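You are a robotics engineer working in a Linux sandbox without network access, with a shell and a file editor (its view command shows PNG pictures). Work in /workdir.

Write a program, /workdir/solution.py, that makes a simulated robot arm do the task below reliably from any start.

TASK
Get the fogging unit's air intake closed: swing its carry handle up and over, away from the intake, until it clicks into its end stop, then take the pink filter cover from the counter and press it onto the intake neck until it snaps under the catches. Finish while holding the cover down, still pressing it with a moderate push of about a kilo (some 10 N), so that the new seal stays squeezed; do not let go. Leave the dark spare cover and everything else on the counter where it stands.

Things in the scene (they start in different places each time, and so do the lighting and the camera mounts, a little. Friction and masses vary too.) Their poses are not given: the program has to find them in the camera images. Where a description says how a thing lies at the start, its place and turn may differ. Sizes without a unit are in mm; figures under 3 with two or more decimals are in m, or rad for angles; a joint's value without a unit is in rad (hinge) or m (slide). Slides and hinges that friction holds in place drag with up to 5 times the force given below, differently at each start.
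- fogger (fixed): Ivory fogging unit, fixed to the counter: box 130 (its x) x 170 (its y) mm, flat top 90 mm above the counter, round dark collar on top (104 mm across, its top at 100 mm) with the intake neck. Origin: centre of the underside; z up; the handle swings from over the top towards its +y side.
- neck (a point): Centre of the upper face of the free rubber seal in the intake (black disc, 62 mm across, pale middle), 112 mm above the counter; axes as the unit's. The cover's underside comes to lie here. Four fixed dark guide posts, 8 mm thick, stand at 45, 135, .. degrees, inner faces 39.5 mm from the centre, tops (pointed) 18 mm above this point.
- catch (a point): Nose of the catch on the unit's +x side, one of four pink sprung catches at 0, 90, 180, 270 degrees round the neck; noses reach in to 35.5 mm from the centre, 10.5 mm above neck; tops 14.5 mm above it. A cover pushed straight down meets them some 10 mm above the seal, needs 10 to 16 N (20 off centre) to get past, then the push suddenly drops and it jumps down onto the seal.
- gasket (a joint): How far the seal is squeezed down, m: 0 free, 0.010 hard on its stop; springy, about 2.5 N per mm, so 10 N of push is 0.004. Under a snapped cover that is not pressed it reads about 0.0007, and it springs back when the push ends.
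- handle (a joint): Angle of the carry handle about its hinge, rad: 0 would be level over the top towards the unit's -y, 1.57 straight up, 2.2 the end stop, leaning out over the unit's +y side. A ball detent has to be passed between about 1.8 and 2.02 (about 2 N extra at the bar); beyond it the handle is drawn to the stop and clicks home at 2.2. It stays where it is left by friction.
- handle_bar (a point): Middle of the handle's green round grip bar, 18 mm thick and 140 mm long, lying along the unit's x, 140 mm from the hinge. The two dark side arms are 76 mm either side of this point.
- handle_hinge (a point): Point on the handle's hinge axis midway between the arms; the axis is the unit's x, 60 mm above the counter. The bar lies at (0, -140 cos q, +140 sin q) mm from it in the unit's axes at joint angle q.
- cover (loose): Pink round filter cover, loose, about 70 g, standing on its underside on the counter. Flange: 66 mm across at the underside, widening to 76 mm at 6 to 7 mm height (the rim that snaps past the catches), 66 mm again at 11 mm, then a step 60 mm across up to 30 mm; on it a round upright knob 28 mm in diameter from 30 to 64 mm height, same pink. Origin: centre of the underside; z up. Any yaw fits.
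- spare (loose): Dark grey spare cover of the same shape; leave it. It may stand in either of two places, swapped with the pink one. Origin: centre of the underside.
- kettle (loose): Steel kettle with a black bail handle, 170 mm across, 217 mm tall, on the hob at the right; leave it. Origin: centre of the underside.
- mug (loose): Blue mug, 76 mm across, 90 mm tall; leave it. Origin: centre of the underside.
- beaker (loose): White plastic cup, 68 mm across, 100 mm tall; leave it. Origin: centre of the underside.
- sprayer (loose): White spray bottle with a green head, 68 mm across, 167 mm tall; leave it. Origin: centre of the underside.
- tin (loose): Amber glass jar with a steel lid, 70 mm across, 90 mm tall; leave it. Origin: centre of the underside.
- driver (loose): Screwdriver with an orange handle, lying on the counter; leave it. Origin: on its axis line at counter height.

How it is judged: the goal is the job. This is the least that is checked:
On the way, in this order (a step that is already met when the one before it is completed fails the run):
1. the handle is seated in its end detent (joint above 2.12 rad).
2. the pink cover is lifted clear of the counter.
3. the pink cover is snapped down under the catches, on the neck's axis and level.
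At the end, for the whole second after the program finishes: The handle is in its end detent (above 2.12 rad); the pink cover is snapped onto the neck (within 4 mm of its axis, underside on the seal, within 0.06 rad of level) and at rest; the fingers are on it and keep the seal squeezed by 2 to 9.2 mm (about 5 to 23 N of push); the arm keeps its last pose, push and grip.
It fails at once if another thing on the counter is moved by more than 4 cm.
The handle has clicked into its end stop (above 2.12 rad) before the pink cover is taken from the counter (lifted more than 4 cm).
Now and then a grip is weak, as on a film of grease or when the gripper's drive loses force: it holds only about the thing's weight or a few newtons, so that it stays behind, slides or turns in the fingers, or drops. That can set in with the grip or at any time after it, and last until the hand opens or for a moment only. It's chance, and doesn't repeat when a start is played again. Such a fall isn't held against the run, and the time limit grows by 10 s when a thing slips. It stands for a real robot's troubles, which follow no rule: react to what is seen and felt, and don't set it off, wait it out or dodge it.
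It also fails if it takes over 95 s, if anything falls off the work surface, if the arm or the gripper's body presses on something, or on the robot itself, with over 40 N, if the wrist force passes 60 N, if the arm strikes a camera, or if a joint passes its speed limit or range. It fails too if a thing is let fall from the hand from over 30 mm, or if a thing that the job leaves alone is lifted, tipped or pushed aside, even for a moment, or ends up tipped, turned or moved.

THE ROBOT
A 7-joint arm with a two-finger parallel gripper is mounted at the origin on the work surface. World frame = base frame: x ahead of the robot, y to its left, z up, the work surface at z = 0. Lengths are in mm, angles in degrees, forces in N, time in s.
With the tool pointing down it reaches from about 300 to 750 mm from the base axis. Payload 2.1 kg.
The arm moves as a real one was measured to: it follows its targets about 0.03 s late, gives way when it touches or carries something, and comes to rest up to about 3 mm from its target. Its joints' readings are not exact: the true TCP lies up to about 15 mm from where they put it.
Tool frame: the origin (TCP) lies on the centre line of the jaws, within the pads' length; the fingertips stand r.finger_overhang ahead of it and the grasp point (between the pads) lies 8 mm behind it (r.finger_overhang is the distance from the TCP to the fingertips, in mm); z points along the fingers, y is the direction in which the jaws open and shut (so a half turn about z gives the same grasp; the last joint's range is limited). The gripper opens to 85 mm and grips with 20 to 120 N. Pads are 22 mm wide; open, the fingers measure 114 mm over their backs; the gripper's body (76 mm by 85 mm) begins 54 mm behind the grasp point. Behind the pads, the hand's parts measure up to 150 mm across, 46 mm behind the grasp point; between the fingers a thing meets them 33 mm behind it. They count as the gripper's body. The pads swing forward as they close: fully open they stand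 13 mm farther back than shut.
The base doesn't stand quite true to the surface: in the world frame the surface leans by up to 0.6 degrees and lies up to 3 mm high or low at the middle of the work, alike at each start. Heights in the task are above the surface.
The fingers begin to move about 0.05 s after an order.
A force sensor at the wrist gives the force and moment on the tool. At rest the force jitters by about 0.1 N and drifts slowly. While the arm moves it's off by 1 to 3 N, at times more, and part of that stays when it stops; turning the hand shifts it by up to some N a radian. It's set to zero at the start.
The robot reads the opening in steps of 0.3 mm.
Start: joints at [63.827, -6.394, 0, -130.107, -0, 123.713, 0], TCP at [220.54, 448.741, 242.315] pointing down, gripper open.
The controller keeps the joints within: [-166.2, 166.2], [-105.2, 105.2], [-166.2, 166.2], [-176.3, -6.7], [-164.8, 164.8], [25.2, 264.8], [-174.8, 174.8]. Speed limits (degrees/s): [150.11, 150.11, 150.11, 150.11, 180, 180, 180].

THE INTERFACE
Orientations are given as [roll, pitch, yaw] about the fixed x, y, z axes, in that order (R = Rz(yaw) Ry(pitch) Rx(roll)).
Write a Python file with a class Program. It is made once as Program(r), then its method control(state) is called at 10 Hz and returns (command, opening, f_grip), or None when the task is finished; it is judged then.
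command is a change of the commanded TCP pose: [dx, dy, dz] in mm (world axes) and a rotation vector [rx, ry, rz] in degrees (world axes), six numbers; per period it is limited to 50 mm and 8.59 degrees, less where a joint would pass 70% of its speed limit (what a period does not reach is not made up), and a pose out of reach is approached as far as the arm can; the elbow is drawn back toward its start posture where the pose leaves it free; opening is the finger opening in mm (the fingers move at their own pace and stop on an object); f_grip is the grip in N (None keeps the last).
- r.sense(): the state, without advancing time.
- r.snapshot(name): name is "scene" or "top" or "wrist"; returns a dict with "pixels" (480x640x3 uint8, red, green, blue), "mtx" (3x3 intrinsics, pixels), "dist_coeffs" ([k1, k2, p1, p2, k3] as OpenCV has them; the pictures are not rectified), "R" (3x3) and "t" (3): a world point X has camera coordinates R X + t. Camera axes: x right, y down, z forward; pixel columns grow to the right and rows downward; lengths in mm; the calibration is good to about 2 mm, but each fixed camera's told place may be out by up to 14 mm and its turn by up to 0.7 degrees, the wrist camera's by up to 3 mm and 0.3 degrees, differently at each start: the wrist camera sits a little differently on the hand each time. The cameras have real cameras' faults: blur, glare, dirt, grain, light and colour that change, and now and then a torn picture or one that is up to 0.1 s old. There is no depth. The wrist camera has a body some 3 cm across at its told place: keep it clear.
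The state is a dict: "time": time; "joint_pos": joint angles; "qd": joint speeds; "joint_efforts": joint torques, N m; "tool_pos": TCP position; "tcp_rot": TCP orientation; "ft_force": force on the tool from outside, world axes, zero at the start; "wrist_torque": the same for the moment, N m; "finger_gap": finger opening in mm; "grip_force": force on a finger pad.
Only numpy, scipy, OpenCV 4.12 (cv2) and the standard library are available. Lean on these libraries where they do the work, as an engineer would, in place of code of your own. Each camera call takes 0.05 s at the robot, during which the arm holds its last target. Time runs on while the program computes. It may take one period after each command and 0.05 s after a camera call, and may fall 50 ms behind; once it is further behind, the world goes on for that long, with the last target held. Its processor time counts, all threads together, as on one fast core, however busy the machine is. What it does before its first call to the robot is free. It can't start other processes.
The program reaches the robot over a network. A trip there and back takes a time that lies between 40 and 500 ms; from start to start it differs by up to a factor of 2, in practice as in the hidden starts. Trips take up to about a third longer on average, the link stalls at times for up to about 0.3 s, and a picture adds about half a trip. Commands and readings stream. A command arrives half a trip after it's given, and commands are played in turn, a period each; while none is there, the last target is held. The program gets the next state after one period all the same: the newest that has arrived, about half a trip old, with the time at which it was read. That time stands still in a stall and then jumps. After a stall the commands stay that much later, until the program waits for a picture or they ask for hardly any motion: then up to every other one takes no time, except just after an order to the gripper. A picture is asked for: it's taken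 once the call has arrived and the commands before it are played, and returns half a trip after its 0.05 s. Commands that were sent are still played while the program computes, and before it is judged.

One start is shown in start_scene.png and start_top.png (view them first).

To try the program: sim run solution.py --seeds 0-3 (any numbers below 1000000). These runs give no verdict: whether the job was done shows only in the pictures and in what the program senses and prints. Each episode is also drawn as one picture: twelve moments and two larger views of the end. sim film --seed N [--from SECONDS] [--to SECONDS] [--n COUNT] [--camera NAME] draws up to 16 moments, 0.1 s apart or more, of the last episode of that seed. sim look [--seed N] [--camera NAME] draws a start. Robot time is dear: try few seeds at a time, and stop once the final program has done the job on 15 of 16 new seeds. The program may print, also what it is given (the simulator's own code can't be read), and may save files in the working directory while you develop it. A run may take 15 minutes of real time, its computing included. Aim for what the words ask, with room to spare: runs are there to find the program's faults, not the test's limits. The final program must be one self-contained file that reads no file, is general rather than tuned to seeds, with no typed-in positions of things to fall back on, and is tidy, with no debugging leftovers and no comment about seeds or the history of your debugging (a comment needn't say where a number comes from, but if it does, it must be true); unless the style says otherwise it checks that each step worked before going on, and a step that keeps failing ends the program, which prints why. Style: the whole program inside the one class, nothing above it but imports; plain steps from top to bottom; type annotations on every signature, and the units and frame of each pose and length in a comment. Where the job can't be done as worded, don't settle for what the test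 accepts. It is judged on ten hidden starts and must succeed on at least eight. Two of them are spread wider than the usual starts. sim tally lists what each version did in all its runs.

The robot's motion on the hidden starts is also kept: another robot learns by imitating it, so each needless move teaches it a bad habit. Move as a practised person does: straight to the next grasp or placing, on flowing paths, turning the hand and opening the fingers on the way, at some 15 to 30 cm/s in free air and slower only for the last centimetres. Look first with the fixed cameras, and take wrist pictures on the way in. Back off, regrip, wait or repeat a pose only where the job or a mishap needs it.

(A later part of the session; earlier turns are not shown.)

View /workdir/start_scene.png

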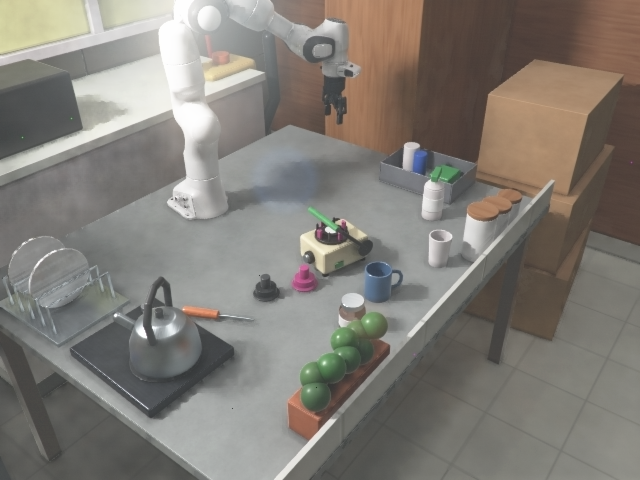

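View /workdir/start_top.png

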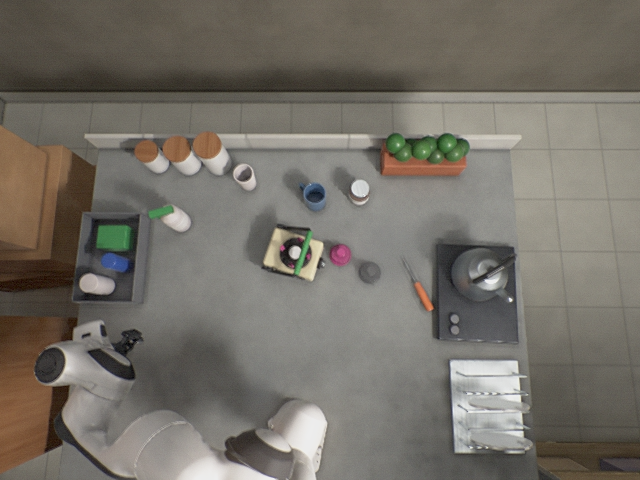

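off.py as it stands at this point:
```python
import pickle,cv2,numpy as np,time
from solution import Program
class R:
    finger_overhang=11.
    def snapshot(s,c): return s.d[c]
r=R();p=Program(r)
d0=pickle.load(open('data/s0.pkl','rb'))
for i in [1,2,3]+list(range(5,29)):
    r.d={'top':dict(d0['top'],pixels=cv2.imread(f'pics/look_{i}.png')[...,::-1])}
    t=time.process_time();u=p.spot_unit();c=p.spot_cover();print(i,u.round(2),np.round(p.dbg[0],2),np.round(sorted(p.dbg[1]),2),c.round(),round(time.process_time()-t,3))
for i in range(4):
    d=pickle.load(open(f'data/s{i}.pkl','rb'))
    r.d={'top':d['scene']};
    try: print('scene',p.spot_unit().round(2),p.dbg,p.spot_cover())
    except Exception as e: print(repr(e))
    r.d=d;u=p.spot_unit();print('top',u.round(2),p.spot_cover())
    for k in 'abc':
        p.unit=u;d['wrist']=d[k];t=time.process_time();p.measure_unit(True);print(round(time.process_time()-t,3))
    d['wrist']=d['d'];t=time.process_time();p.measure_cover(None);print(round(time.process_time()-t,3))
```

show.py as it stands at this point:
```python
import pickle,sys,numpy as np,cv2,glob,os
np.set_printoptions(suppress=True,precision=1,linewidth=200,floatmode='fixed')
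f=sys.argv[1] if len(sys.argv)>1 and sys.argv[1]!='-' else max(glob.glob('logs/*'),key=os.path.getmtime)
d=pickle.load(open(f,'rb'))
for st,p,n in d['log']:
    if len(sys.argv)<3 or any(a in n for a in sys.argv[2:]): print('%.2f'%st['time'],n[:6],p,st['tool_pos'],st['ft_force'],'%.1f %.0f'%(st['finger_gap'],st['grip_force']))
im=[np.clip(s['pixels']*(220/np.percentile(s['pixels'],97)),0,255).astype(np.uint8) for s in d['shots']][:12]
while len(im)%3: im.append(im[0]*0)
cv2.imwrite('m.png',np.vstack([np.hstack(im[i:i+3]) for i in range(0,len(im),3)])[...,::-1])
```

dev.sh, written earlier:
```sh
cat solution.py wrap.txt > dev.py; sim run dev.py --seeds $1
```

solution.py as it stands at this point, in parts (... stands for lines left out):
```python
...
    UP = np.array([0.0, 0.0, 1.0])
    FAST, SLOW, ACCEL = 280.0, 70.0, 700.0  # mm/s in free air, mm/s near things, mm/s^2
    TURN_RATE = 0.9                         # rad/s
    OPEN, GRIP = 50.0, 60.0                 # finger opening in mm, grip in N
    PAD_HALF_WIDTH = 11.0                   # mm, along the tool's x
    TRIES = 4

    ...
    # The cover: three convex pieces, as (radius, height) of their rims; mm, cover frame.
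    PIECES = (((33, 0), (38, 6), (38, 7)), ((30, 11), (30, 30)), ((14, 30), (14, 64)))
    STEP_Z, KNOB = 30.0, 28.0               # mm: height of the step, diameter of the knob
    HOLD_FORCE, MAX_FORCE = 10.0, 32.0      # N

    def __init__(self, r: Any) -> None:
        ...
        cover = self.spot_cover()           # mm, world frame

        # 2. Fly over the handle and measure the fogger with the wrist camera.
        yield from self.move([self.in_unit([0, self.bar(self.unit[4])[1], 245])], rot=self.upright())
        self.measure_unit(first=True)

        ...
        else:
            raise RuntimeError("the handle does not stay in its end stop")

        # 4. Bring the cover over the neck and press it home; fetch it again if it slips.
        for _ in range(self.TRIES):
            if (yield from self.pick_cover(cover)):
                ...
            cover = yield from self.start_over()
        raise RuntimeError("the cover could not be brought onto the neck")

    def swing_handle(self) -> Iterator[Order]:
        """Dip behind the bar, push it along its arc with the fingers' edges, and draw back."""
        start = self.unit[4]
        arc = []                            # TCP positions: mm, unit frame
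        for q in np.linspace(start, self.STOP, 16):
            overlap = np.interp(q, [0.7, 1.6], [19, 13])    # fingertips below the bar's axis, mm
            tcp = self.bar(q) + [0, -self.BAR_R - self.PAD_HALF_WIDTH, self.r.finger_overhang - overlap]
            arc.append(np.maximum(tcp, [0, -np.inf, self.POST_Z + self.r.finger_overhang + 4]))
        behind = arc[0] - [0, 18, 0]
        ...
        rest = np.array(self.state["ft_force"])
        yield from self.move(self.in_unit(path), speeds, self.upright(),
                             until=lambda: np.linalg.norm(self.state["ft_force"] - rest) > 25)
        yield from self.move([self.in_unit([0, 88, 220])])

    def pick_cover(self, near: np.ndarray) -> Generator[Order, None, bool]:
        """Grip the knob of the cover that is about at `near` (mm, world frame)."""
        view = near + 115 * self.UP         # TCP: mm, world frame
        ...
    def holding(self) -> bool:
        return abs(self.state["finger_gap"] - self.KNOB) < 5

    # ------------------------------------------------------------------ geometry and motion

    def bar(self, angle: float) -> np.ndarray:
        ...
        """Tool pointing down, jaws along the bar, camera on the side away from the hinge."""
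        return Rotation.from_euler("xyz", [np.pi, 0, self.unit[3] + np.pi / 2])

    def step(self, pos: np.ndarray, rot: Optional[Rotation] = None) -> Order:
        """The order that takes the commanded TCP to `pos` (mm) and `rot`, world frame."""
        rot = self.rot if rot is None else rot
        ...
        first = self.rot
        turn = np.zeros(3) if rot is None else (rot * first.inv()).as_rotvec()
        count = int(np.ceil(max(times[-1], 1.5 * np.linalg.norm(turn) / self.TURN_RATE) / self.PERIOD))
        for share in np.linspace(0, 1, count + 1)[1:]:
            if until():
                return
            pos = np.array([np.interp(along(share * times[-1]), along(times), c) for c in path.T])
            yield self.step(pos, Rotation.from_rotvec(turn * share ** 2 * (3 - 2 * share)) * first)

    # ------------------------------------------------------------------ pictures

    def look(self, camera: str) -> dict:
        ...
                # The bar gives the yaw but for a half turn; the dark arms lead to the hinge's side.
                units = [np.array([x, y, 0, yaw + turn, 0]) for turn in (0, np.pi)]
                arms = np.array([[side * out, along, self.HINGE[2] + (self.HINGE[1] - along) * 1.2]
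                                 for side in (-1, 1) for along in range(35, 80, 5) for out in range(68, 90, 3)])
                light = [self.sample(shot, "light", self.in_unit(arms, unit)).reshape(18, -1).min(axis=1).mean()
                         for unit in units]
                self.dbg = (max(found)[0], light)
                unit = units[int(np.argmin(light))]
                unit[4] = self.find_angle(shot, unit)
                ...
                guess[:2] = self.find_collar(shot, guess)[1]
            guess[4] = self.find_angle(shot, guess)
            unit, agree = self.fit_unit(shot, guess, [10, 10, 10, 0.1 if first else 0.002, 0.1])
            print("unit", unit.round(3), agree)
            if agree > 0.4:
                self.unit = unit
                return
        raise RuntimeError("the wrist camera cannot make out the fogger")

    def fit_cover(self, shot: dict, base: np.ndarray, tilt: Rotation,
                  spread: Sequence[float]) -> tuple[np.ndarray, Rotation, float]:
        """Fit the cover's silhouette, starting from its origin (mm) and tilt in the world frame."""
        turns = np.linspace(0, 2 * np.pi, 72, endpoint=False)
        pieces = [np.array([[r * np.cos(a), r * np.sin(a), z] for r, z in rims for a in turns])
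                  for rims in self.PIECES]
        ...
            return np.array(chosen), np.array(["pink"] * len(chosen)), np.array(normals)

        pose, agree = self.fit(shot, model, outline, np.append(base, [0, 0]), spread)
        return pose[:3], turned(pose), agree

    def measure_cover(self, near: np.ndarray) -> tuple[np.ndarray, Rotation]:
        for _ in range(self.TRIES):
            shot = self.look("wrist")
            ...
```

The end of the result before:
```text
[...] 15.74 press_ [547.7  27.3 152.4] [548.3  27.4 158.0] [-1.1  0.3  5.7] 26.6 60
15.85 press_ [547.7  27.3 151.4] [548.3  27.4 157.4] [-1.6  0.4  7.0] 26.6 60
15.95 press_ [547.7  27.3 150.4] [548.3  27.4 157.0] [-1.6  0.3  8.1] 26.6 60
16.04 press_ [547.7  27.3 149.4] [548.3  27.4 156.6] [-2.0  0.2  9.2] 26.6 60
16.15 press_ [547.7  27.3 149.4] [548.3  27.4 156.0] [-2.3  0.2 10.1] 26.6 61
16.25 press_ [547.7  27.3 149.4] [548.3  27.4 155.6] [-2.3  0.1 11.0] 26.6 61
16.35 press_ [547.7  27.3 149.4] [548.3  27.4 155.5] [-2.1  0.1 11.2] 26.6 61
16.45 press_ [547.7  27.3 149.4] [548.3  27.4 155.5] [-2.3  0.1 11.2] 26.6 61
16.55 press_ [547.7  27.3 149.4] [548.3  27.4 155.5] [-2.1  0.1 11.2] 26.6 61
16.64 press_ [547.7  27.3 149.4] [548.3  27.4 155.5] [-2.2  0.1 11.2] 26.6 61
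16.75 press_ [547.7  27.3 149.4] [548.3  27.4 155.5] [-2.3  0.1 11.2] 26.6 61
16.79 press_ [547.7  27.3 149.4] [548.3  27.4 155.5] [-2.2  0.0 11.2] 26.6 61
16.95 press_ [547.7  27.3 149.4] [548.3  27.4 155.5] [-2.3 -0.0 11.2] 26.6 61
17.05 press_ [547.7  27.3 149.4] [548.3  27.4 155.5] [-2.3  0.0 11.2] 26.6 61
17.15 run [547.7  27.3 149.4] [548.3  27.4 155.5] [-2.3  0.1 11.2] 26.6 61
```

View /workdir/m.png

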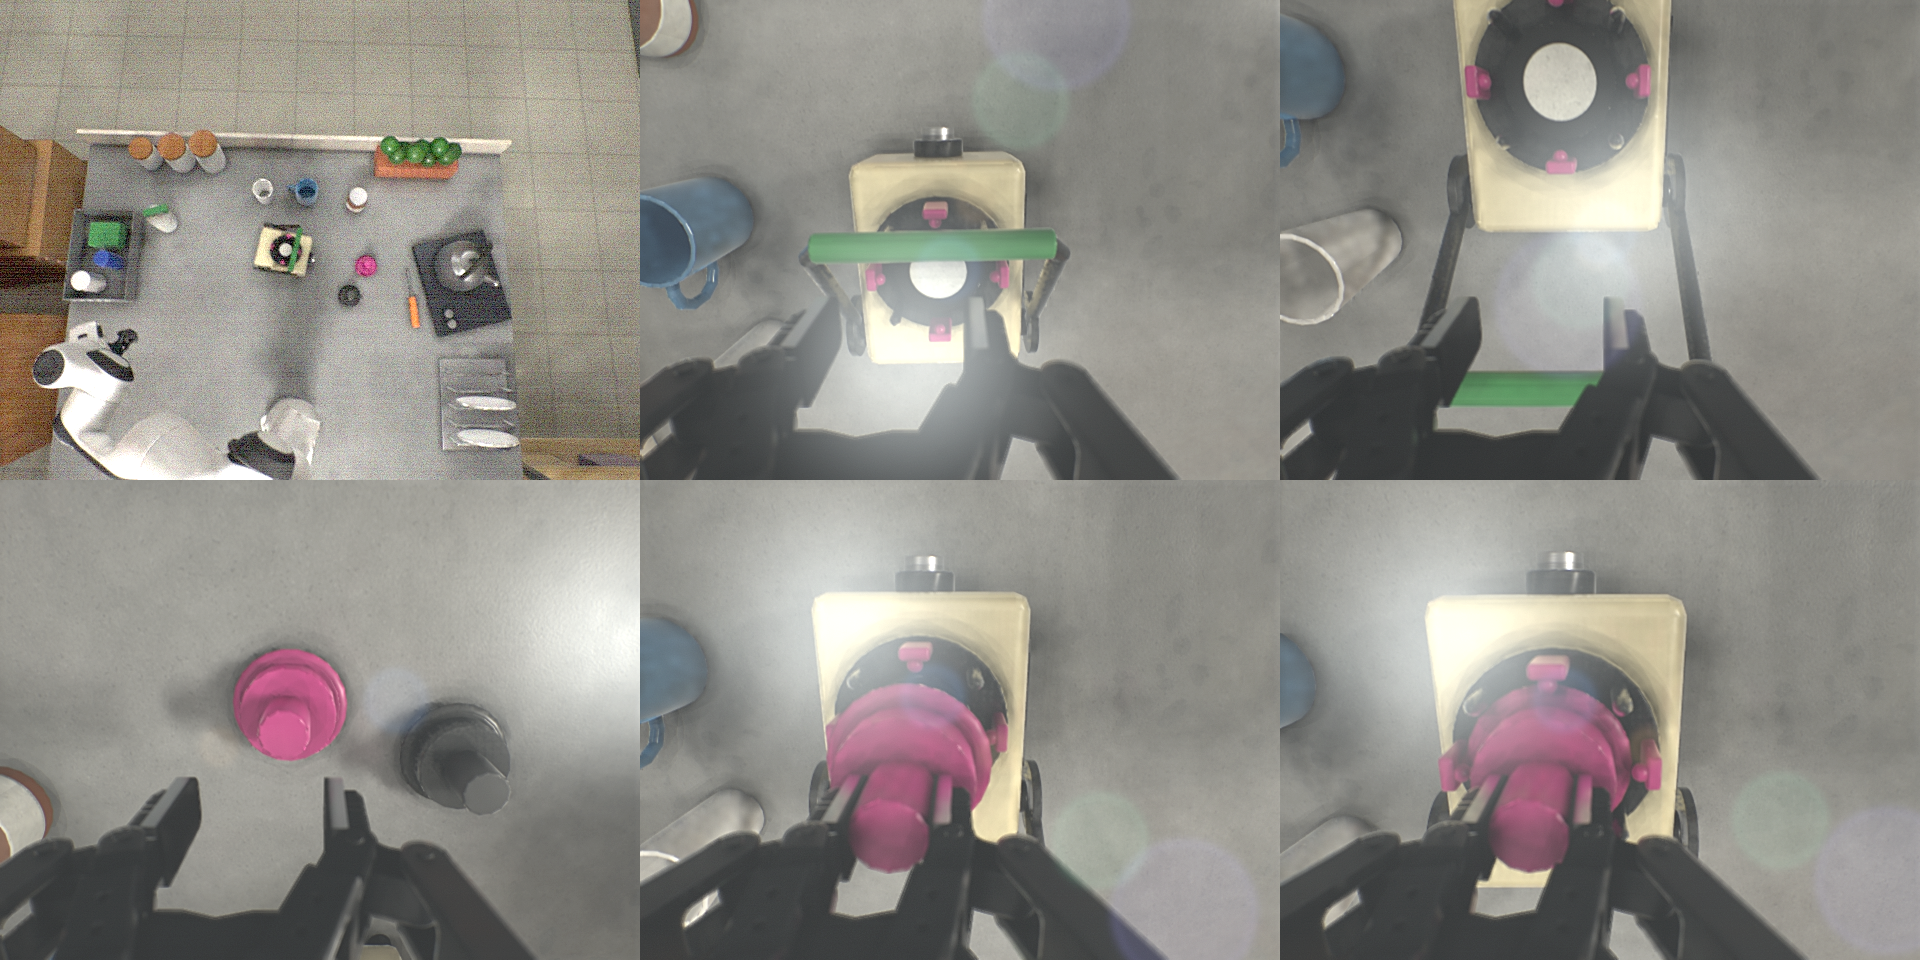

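```bash
cd /workdir; python3 - <<'E'
s=open('solution.py').read()
def between(a,b,new):
    global s
    i=s.index(a);j=s.index(b,i) if b else len(s)
    s=s[:i]+new+s[j:]
def rep(a,b):
    global s
    assert a in s,a
    s=s.replace(a,b)
rep("OPEN, GRIP = 50.0","OPEN, GRIP = 46.0")
rep("PAD_HALF_WIDTH = 11.0                   # mm, along the tool's x","FINGER_EDGE = 12.0                      # mm from the TCP, along the tool's x\n    STIFFNESS = 1.8                         # N/mm with which the arm gives way")
rep("self.PAD_HALF_WIDTH","self.FINGER_EDGE")
rep("2.2, 2.15 ","2.2, 2.12 ")
rep("    HOLD_FORCE, MAX_FORCE = 10.0, 32.0      # N","    HOLD_FORCE, MAX_FORCE = 10.0, 28.0      # N\n    SEAL = 2.5                              # N/mm")
rep("[0, self.bar(self.unit[4])[1], 245]","[0, self.bar(self.unit[4])[1] + 15, 245]")
rep("[0, 88, 220]","[0, 92, 218]")
between("        # 4. Bring","    def swing_handle",'''        # 4. Bring the cover over the neck and press it home; fetch it again if it slips away.
        for _ in range(self.TRIES):
            yield from self.pick_cover(cover)
            yield from self.carry_cover()
            if (yield from self.press_cover()):
                print("Done: the handle is in its stop, and the cover is snapped on and held down.")
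                return
            print("The cover has slipped: fetching it again.")
            if self.holding():
                yield from self.put_back(cover)
            cover = yield from self.search_cover()
        raise RuntimeError("the cover keeps slipping from the fingers")

''')
between("    def pick_cover","    # ------------------------------------------------------------------ geometry",'''    def pick_cover(self, near: np.ndarray) -> Iterator[Order]:
        """Grip the knob of the cover whose middle is about at `near` (mm, world frame)."""
        view = near + 115 * self.UP         # TCP: mm, world frame
        if np.linalg.norm(view - self.pos) > 30:
            over = np.append(view[:2], max(view[2], self.pos[2] - 20))
            yield from self.move([over, view], rot=self.upright(), radius=90)
        base, axis = self.measure_cover(near[2])
        grasp = base + axis * (self.STEP_Z + 1 + self.r.finger_overhang)    # TCP: mm, world frame
        yield from self.move([grasp + 45 * axis, grasp + 15 * axis, grasp], [self.FAST, 150, self.SLOW],
                             self.turn_between(self.UP, axis) * self.upright())
        self.opening = 0.0
        for _ in range(15):
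            yield self.step(self.pos)
            if self.state["finger_gap"] < self.KNOB + 1:
                break

    def carry_cover(self) -> Iterator[Order]:
        """Lift the cover and bring it over the guide posts; stop as soon as it is lost."""
        hover = self.in_unit([0, 0, self.POST_Z + 16 + self.STEP_Z + self.r.finger_overhang])
        lifted = np.append(self.pos[:2], max(hover[2], self.pos[2] + 20))   # TCP: mm, world frame
        yield from self.move([lifted, hover], rot=self.upright(), radius=55,
                             until=lambda: not self.holding())

    def press_cover(self) -> Generator[Order, None, bool]:
        """Push the cover past the catches and hold it on the seal. False if it has left the grip."""
        held = self.measure_held()
        if held is None:
            return False
        neck = self.in_unit([0, 0, self.NECK_Z])            # mm, world frame
        rest = np.array(self.r.sense()["ft_force"])
        give = 1 / self.SEAL + 1 / self.STIFFNESS           # mm of command per N on the seal

        for _ in range(self.TRIES):
            # One stroke, aimed so far below the seal that it ends with the wanted push.
            base, axis = held
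            level = self.turn_between(axis, self.UP) if axis[2] < np.cos(0.06) else Rotation.identity()
            tcp = self.r.sense()["tool_pos"]
            seat = neck + level.apply(tcp - base)           # TCP with the cover on the free seal
            lead_in = np.append(seat[:2], min(self.pos[2], seat[2] + 14))
            yield from self.move([lead_in, seat - self.HOLD_FORCE * give * self.UP], [self.SLOW, 28],
                                 level * self.rot, until=lambda: not self.holding()
                                 or np.linalg.norm(self.state["ft_force"] - rest) > self.MAX_FORCE)

            # Trim the push, and yield to what the posts press sideways.
            for _ in range(6):
                yield from self.wait(3)
                force = self.state["ft_force"] - rest
                if abs(force[2] - self.HOLD_FORCE) < 1.5 or not self.holding():
                    break
                shift = np.append(0.5 * force[:2] / self.STIFFNESS, (force[2] - self.HOLD_FORCE) * give)
                yield from self.move([self.pos + np.clip(shift, -8, 8)], [28])

            # A snapped cover lies below the free seal's level; on the catches it stands well above.
            held = self.measure_held()
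            if held is None:
                return False
            base, axis = held
            print("press", force.round(1), (base - neck).round(1))
            if base[2] < neck[2] and axis[2] > np.cos(0.06) and abs(force[2] - self.HOLD_FORCE) < 3:
                return True
            neck[:2] = base[:2]
        raise RuntimeError("the cover does not snap under the catches")

    def put_back(self, place: np.ndarray) -> Iterator[Order]:
        """Set a badly held cover down by touch where it stood (mm, world frame), and let go."""
        high = self.unit[2] + 220           # TCP: mm, world frame
        yield from self.move([np.append(self.pos[:2], high), np.append(place[:2], high), place + 70 * self.UP],
                             rot=self.upright())
        rest = np.array(self.state["ft_force"])
        yield from self.move([place + 15 * self.UP], [30], until=lambda: self.state["ft_force"][2] - rest[2] > 4)
        self.opening = self.OPEN
        yield from self.wait(4)

    def search_cover(self) -> Generator[Order, None, np.ndarray]:
        """Open the hand and find the middle of the cover again (mm, world frame)."""
        self.opening = self.OPEN
        yield from self.move([np.append(self.pos[:2], max(self.pos[2] + 10, self.unit[2] + 135))])
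        yield from self.wait(2)
        for camera in ("wrist", "scene", "top") * 2:
            shot = self.look(camera)
            for height in (self.TOP_Z + 30, 20):
                place = self.find_cover(shot, self.unit[2] + height)
                if place is not None and (height == 20 or self.over_unit(place)):
                    return place
        raise RuntimeError("the pink cover is lost from sight")

    def holding(self) -> bool:
        return abs(self.state["finger_gap"] - self.KNOB) < 5

''')
rep("    def step(self",'''    def over_unit(self, point: np.ndarray) -> bool:
        """Whether a point (mm, world frame) lies over the fogger's top."""
        x, y, _ = Rotation.from_rotvec(-self.unit[3] * self.UP).apply(point - self.unit[:3])
        return abs(x) < 65 and -75 < y < 95

    @staticmethod
    def turn_between(start: np.ndarray, end: np.ndarray) -> Rotation:
        """The shortest turn that takes one direction into another."""
        return Rotation.align_vectors(end, start)[0]

    def wait(self, periods: int) -> Iterator[Order]:
        for _ in range(periods):
            yield self.step(self.pos)

    def step(self''')
between("        for share in np.linspace(0, 1, count","    # ------------------------------------------------------------------ pictures",'''        shares = np.clip(np.arange(count + 2) / count, 0, 1)
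        stations = np.convolve(along(shares * times[-1]), [0.5, 0.5], "valid")  # eases start and stop
        for station, share in zip(stations, shares[1:]):
            if until():
                return
            pos = np.array([np.interp(station, along(times), column) for column in path.T])
            yield self.step(pos, Rotation.from_rotvec(turn * share ** 2 * (3 - 2 * share)) * first)

''')
between("    def measure_cover",None,'''    def measure_cover(self, height: float) -> tuple[np.ndarray, np.ndarray]:
        """Origin (mm) and axis, world frame, of the loose cover, whose middle is about at `height`."""
        for _ in range(self.TRIES):
            shot = self.look("wrist")
            middle = self.find_cover(shot, height)
            if middle is None:
                continue
            base, axis, agree = self.fit_cover(shot, middle - 18 * self.UP, self.UP, [10, 10, 10, 1e-3, 1e-3])
            print("cover", base.round(2), agree)
            if agree > 0.7:
                return base, self.UP
            # After a fall it may lean on something, or lie on its side.
            leans = [self.in_unit([np.sin(lean) * np.cos(turn), np.sin(lean) * np.sin(turn), np.cos(lean)])
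                     - self.unit[:3] for lean in (0.4, 1.9) for turn in np.arange(6) * np.pi / 3]
            base, axis, agree = max((self.fit_cover(shot, middle - 18 * axis, axis, [10, 10, 20, 0.5, 0.5])
                                     for axis in leans), key=lambda result: result[2])
            print("lean", base.round(2), axis.round(2), agree)
            if agree > 0.6:
                if axis[2] < 0.7:
                    raise RuntimeError("the cover has fallen on its side")
                return base, axis
        raise RuntimeError("the wrist camera cannot make out the cover")

    def measure_held(self) -> Optional[tuple[np.ndarray, np.ndarray]]:
        """Origin (mm) and axis, world frame, of the cover in the fingers; None if it is not well held."""
        for _ in range(2):
            if not self.holding():
                break
            shot = self.look("wrist")
            tcp = self.r.sense()["tool_pos"]
            for slid, turned in ((0, 0), (12, 0), (22, 0), (12, 0.25), (12, -0.25)):    # mm, rad
                axis = self.rot.apply([np.sin(turned), 0, -np.cos(turned)])
                guess = tcp - (self.STEP_Z + 2 + self.r.finger_overhang + slid) * axis
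                base, axis, agree = self.fit_cover(shot, guess, axis, [10, 10, 10, 0.1, 1e-3])
                print("held", (base - tcp).round(2), axis.round(3), agree)
                if agree > 0.45:
                    return base, axis
        return None
''')
rep('''base: np.ndarray, tilt: Rotation,
                  spread: Sequence[float]) -> tuple[np.ndarray, Rotation, float]:
        """Fit the cover's silhouette, starting from its origin (mm) and tilt in the world frame."""
''','''base: np.ndarray, axis: np.ndarray,
                  spread: Sequence[float]) -> tuple[np.ndarray, np.ndarray, float]:
        """Fit the cover's silhouette, starting from its origin (mm) and axis in the world frame.

        `spread` is for the origin's x, y, z and for the tilts about the unit's x and y.
        """
        tilt = self.turn_between(self.UP, axis) * Rotation.from_rotvec(self.unit[3] * self.UP)
''')
rep("return pose[:3], turned(pose), agree","return pose[:3], turned(pose).apply(self.UP), agree")
rep('''                light = [self.sample(shot, "light", self.in_unit(arms, unit)).reshape(18, -1).min(axis=1).mean()
                         for unit in units]
''','''                strips = [self.sample(shot, "light", self.in_unit(arms, unit)).reshape(18, -1) for unit in units]
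                light = [np.mean(strip.min(axis=1) / (strip[:, -1] + 0.05)) for strip in strips]
''')
rep("range(68, 90, 3)","range(68, 102, 3)")
rep('print("unit", unit.round(3), agree)','print("unit", unit.round(3).tolist(), agree)')
open('solution.py','w').write(s)
E
sed -i '/^for i in range(4)/,$d' off.py; python3 off.py | awk '{print}' | cut -c1-120; sh dev.sh 1-1; sh dev.sh 3-5
```

```text
1 [5.3533e+02 8.1760e+01 0.0000e+00 2.6000e-01 1.0300e+00] 0.69 [0.66 0.87] [ 589. -246.   20.] 0.058
2 [552.68  28.43   0.     6.08   0.75] 0.7 [0.49 0.84] [ 517. -245.   20.] 0.046
3 [569.06  23.23   0.     6.24   0.87] 0.67 [0.49 0.83] [ 692. -251.   20.] 0.047
5 [545.03 -15.7    0.     5.92   0.85] 0.69 [0.55 0.79] [ 628. -184.   20.] 0.043
6 [531.81  53.5    0.     6.02   1.02] 0.68 [0.55 0.82] [ 587. -151.   20.] 0.038
7 [552.1   84.42   0.     6.11   1.03] 0.69 [0.51 0.8 ] [ 567. -182.   20.] 0.043
8 [539.99  15.27   0.     5.87   1.08] 0.71 [0.63 0.83] [ 571. -164.   20.] 0.044
9 [5.6988e+02 5.5790e+01 0.0000e+00 2.6000e-01 9.9000e-01] 0.65 [0.64 0.89] [ 501. -172.   20.] 0.041
10 [555.07  62.78   0.     6.12   0.96] 0.69 [0.59 0.88] [ 575. -314.   20.] 0.04
11 [5.4397e+02 7.9460e+01 0.0000e+00 2.0000e-02 7.9000e-01] 0.67 [0.49 0.84] [ 557. -251.   20.] 0.04
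12 [512.93  18.43   0.     5.98   0.79] 0.64 [0.68 0.9 ] [ 406. -199.   20.] 0.039
13 [525.21  89.64   0.     6.07   0.84] 0.68 [0.5  0.84] [ 637. -283.   20.] 0.04
14 [566.56  68.49   0.     6.13   0.75] 0.64 [0.57 0.84] [ 561. -224.   20.] 0.04
15 [5.8347e+02 3.2020e+01 0.0000e+00 2.6000e-01 9.6000e-01] 0.68 [0.52 0.82] [ 524. -274.   20.] 0.042
16 [5.2866e+02 1.4020e+01 0.0000e+00 3.0000e-02 9.4000e-01] 0.66 [0.59 0.79] [ 472. -194.   20.] 0.038
17 [541.58  18.37   0.     6.1    0.97] 0.67 [0.59 0.84] [ 485. -292.   20.] 0.046
18 [569.46 -12.04   0.     6.18   0.78] 0.63 [0.51 0.85] [ 562. -266.   20.] 0.04
19 [557.27  42.89   0.     5.98   1.14] 0.7 [0.64 0.87] [ 510. -398.   20.] 0.04
20 [5.4557e+02 2.3090e+01 0.0000e+00 8.0000e-02 7.2000e-01] 0.67 [0.49 0.86] [ 538. -261.   20.] 0.036
21 [544.6   61.7    0.     6.01   1.12] 0.7 [0.54 0.74] [ 546. -272.   20.] 0.042
22 [545.57  60.94   0.     6.21   0.99] 0.65 [0.61 0.83] [ 488. -177.   20.] 0.043
23 [ 5.3575e+02 -7.1100e+00  0.0000e+00  1.3000e-01  8.8000e-01] 0.61 [0.66 0.83] [ 620. -320.   20.] 0.044
24 [571.48  47.77   0.     6.01   0.97] 0.67 [0.59 0.8 ] [ 601. -350.   20.] 0.048
25 [532.21   9.79   0.     6.28   0.91] 0.64 [0.59 0.87] [ 420. -260.   20.] 0.045
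26 [539.28 -15.43   0.     6.22   0.75] 0.67 [0.51 0.83] [ 575. -264.   20.] 0.047
27 [5.5156e+02 4.1000e-01 0.0000e+00 1.4000e-01 1.0500e+00] 0.66 [0.53 0.85] [ 564. -221.   20.] 0.044
28 [5.561e+02 5.124e+01 0.000e+00 3.200e-01 9.400e-01] 0.64 [0.65 0.86] [ 691. -203.   20.] 0.045
seed 1: ran (16.79 s)
  peaks (forces smoothed over 0.04 s; joint_speed as a share of its limit): {'wrist_N': 12.5, 'joint_speed': 0.31}
  printed:
    unit [546.452, 92.354, 3.589, 0.208, 1.01] 0.65
    unit [546.625, 91.678, 5.444, 0.197, 2.538] 0.7125
    cover [ 582.53 -240.86    7.55] 1.0
    held [  2.18   0.12 -41.55] [-0.     0.001  1.   ] 0.6730769230769231
    held [  2.26   0.1  -42.48] [-0.002  0.01   1.   ] 0.6761904761904762
    press [-3.3  0.1 10.9] [ 0.1  0.4 -3.4]
    Done: the handle is in its stop, and the cover is snapped on and held down.
    logs/20399924.pkl
seed 1 drawn, picture: /workdir/pics/film_7_1.png
1 run
seed 3: ran (17.47 s, 0.15 s of it while the program computed)
  peaks (forces smoothed over 0.04 s; joint_speed as a share of its limit): {'wrist_N': 12.95, 'joint_speed': 0.31}
  printed:
    unit [545.543, 52.242, 1.548, 6.247, 0.859] 0.55625
    unit [545.181, 49.76, 5.591, 6.247, 2.309] 0.7
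    cover [ 667.38 -222.33    7.28] 0.9651162790697675
    held [  0.12  -0.65 -40.45] [-0.    -0.005  1.   ] 0.6019417475728155
    held [ -0.05  -0.32 -39.66] [-0.001 -0.022  1.   ] 0.5145631067961165
    press [-3.7  0.1 10.9] [-0.5  0.5 -1.2]
    Done: the handle is in its stop, and the cover is snapped on and held down.
    logs/20427273.pkl
seed 4: ran (16.27 s)
  peaks (forces smoothed over 0.04 s; joint_speed as a share of its limit): {'wrist_N': 13.5, 'joint_speed': 0.28}
  printed:
    unit [543.656, -0.729, -1.079, 5.992, 0.854] 0.6
    unit [542.729, -2.981, 1.802, 5.991, 2.311] 0.675
    cover [ 640.24 -164.08    3.62] 0.9655172413793104
    held [ -0.44  -1.32 -43.74] [-0.002 -0.006  1.   ] 0.5631067961165048
    held [ -0.56  -1.53 -44.96] [-0.005 -0.015  1.   ] 0.61
    press [-2.7  0.5 10.7] [-0.1  0.3 -2.5]
    Done: the handle is in its stop, and the cover is snapped on and held down.
    logs/20428754.pkl
seed 5: ran (16.59 s)
  peaks (forces smoothed over 0.04 s; joint_speed as a share of its limit): {'wrist_N': 12.24, 'joint_speed': 0.21}
  printed:
    unit [523.622, 53.602, 1.429, 6.01, 1.009] 0.6375
    unit [523.333, 52.629, 3.343, 6.01, 2.231] 0.75
    cover [ 574.14 -153.35    5.22] 0.9878048780487805
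    held [ -1.1   -0.48 -43.52] [0.002 0.006 1.   ] 0.6601941747572816
    held [ -0.88  -0.32 -44.96] [0.007 0.024 1.   ] 0.5714285714285714
    press [-3.3  0.2 10.6] [ 0.3  0.6 -4.4]
    Done: the handle is in its stop, and the cover is snapped on and held down.
    logs/20425522.pkl
seed 3 drawn, picture: /workdir/pics/film_10_3.png
seed 4 drawn, picture: /workdir/pics/film_10_4.png
seed 5 drawn, picture: /workdir/pics/film_10_5.png
3 run
```

View /workdir/pics/film_10_3.png

```bash
cd /workdir; python3 show.py logs/20427273.pkl press; python3 show.py logs/20399924.pkl swing press | cut -c1-100
```

View /workdir/m.png

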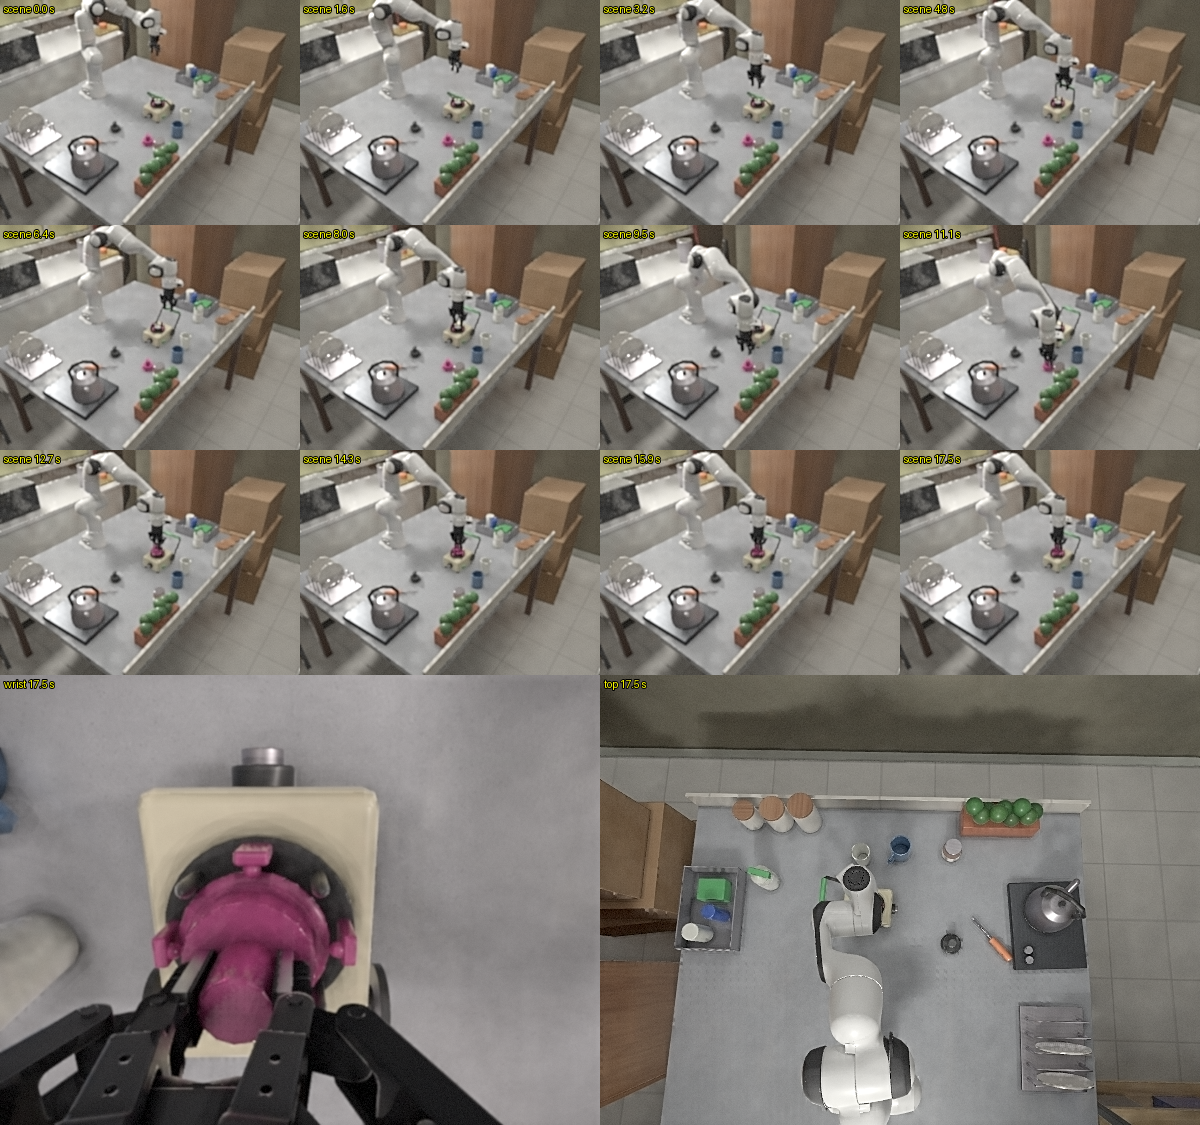

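```text
13.24 press_ [545.2  49.8 191.0] [546.4  49.9 192.2] [-0.6  0.0 -1.1] 26.6 59
13.51 press_ [545.1  50.0 186.2] [546.0  50.4 192.1] [-0.1 -0.0 -1.1] 26.6 59
13.61 press_ [545.1  50.2 179.7] [545.8  50.3 191.6] [ 0.0 -0.1 -1.3] 26.6 59
13.71 press_ [545.1  50.3 174.0] [545.0  50.4 188.6] [-0.5 -0.2 -0.5] 26.6 59
13.81 press_ [545.1  50.4 169.3] [544.6  50.7 181.6] [-0.6 -0.4 -0.6] 26.6 59
13.91 press_ [545.1  50.4 165.4] [545.0  51.0 173.9] [-0.2 -0.1 -1.6] 26.6 59
14.01 press_ [545.1  50.4 162.1] [545.1  50.5 170.2] [-2.5 -0.7  3.4] 26.6 59
14.11 press_ [545.1  50.4 159.3] [544.6  49.9 169.5] [-3.2 -1.4  5.8] 26.6 59
14.21 press_ [545.1  50.4 156.6] [544.6  50.3 166.7] [-0.5  0.2  2.4] 26.6 60
14.31 press_ [545.1  50.4 154.0] [544.5  50.7 160.9] [-0.4 -0.3 -0.7] 26.6 59
14.41 press_ [545.1  50.4 151.3] [544.7  50.6 157.4] [-3.4 -0.7  5.8] 26.6 60
14.51 press_ [545.1  50.4 149.2] [544.8  50.5 157.7] [-2.9 -0.4  6.4] 26.6 60
14.61 press_ [545.1  50.4 148.5] [544.7  50.5 156.8] [-3.4 -0.7  8.5] 26.6 60
14.93 press_ [544.7  50.4 149.4] [544.7  50.5 155.1] [-4.4 -0.4 11.9] 26.6 60
14.93 press_ [544.1  50.3 151.0] [544.7  50.5 155.1] [-4.4 -0.4 11.9] 26.6 60
15.21 press_ [543.9  50.3 151.6] [544.7  50.5 155.1] [-4.4 -0.3 11.9] 26.6 60
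2.50 swing_ [525.4 115.4 244.5] [525.1 116.8 245.0] [ 0.8  1.0 -0.1] 45.9 0
2.73 swing_ [528.1 109.4 242.3] [525.3 116.9 245.1] [ 0.4  1.3 -0.2] 45.9 0
2.83 swing_ [533.6  97.4 238.1] [525.7 114.7 244.5] [0.2 2.2 0.4] 45.9 0
2.92 swing_ [541.1  81.1 232.3] [528.0 107.8 242.5] [-0.3  2.3  0.5] 45.9 0
3.02 swing_ [548.3  65.3 225.5] [534.2  94.1 238.0] [0.5 1.4 0.5] 45.9 0
3.12 swing_ [553.2  54.6 215.5] [541.4  78.0 231.8] [1.2 0.7 0.4] 45.9 0
3.23 swing_ [555.3  50.1 202.5] [549.3  60.3 223.6] [ 1.7  0.2 -0.1] 45.9 0
3.33 swing_ [555.3  50.3 189.7] [553.9  50.4 213.9] [ 0.8 -0.0  0.4] 45.9 0
3.43 swing_ [554.8  52.8 180.2] [555.8  48.1 200.0] [1.4 0.1 0.4] 45.9 0
3.52 swing_ [553.6  58.6 176.2] [555.5  50.4 188.1] [ 0.1  1.1 -0.7] 45.9 0
3.62 swing_ [551.8  67.0 177.1] [554.7  53.7 178.4] [ 0.9  0.4 -1.7] 45.9 0
3.73 swing_ [549.7  77.1 182.3] [553.9  59.6 174.9] [ 0.8  0.2 -1.0] 45.9 0
3.83 swing_ [547.0  90.0 189.0] [553.3  67.4 176.6] [-1.6 -7.1  4.2] 45.9 4
3.92 swing_ [543.7 105.4 194.9] [551.6  74.7 181.8] [ 0.4 -6.0  0.7] 45.9 3
4.03 swing_ [540.3 121.4 199.0] [548.4  89.5 189.9] [ 1.1 -3.8  0.2] 45.9 2
4.13 swing_ [536.9 137.8 201.1] [544.7 106.9 196.7] [ 1.3 -3.4  1.8] 45.9 2
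4.22 swing_ [533.4 154.1 200.8] [541.5 122.4 200.6] [ 1.5 -3.6  2.3] 45.9 2
4.33 swing_ [530.3 168.7 198.4] [537.9 139.6 202.7] [ 1.2 -3.6  4.1] 45.9 2
4.42 swing_ [528.0 179.9 195.5] [534.4 154.7 203.0] [ 3.7 -2.8  2.4] 45.9 2
4.53 swing_ [526.3 187.9 192.7] [531.0 169.9 200.8] [ 3.5 -1.5  3.7] 45.9 2
4.62 swing_ [524.9 194.3 190.1] [528.7 179.6 197.6] [ 2.6 -2.9  4.2] 45.9 2
4.72 swing_ [523.6 200.5 187.2] [527.2 186.2 194.6] [ 1.9 -2.9  3.8] 45.9 2
4.83 swing_ [522.3 206.6 184.0] [525.7 192.6 191.9] [ 1.8 -2.2  3.3] 45.9 2
4.93 swing_ [521.1 212.4 180.5] [524.1 199.9 188.6] [ 1.5 -1.9  2.8] 45.9 1
5.03 swing_ [520.1 217.4 177.2] [522.7 205.8 185.2] [ 1.5 -1.5  2.5] 45.9 1
5.12 swing_ [519.5 220.2 175.3] [521.4 211.7 181.4] [ 1.6 -1.1  2.3] 45.9 1
5.22 swing_ [519.3 220.9 174.8] [520.2 216.9 177.9] [1.3 0.0 1.5] 45.9 1
5.33 swing_ [519.5 220.0 175.9] [519.6 219.9 175.7] [ 0.7 -0.1  1.4] 45.9 1
5.42 swing_ [520.3 216.4 180.3] [519.6 220.2 175.4] [ 0.3 -0.3  0.6] 45.9 0
5.53 swing_ [521.8 209.3 188.9] [520.0 220.0 175.7] [ 0.5  1.2 -0.2] 45.9 0
5.62 swing_ [523.5 200.9 199.1] [521.9 217.7 178.9] [ 0.2  2.1 -1.1] 45.9 0
5.72 swing_ [525.1 193.7 207.9] [523.6 210.2 187.9] [ 0.5  1.8 -1.1] 45.9 0
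5.83 swing_ [526.2 188.2 214.5] [525.6 199.6 201.6] [1.0 0.7 0.6] 45.9 0
5.93 swing_ [527.0 184.6 218.8] [526.6 192.2 211.0] [0.7 0.5 0.5] 45.9 0
6.03 swing_ [527.4 182.8 221.0] [527.4 188.4 215.5] [0.9 0.7 0.1] 45.9 0
6.12 swing_ [527.4 182.4 221.6] [528.2 185.5 218.6] [ 0.7  1.1 -0.2] 45.9 0
12.88 press_ [546.5  91.7 190.9] [546.7  92.4 192.0] [ 0.8  1.2 -0.8] 26.6 59
13.12 press_ [545.9  91.6 186.2] [546.8  92.1 192.0] [ 0.9  0.8 -0.7] 26.6 59
13.22 press_ [545.2  91.6 179.9] [546.5  92.1 191.3] [1.1 0.7 0.4] 26.6 59
13.32 press_ [544.8  91.6 174.4] [545.5  92.3 186.1] [ 1.0  1.3 -0.4] 26.6 59
13.42 press_ [544.6  91.6 169.8] [544.8  92.3 178.8] [ 0.4  0.7 -1.1] 26.6 59
13.52 press_ [544.5  91.6 166.0] [544.7  92.1 172.4] [-0.5  0.8 -0.6] 26.6 59
13.62 press_ [544.4  91.6 162.8] [544.1  91.6 170.2] [-2.4 -0.3  3.9] 26.6 59
13.72 press_ [544.4  91.6 160.1] [543.8  90.9 169.2] [-2.2 -0.4  6.0] 26.6 59
13.82 press_ [544.4  91.6 157.5] [543.9  91.3 166.3] [-0.8 -0.9  4.1] 26.6 59
13.92 press_ [544.4  91.6 154.8] [544.2  92.1 160.2] [-0.2  0.1  1.6] 26.6 59
14.02 press_ [544.4  91.6 152.2] [544.5  91.9 158.2] [-2.3  0.3  6.3] 26.6 59
14.12 press_ [544.4  91.6 150.2] [544.5  91.9 158.4] [-1.3  0.7  6.7] 26.6 59
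14.21 press_ [544.4  91.6 149.4] [544.5  91.9 157.3] [-1.7  0.6  9.1] 26.6 60
14.62 press_ [544.1  91.6 150.2] [544.5  91.9 155.9] [-3.0  0.9 11.9] 26.6 60
14.72 press_ [543.6  91.6 151.5] [544.5  91.9 155.9] [-3.0  0.9 12.1] 26.6 60
14.82 press_ [543.4  91.6 152.0] [544.5  91.9 155.9] [-2.8  0.8 11.8] 26.6 60
```

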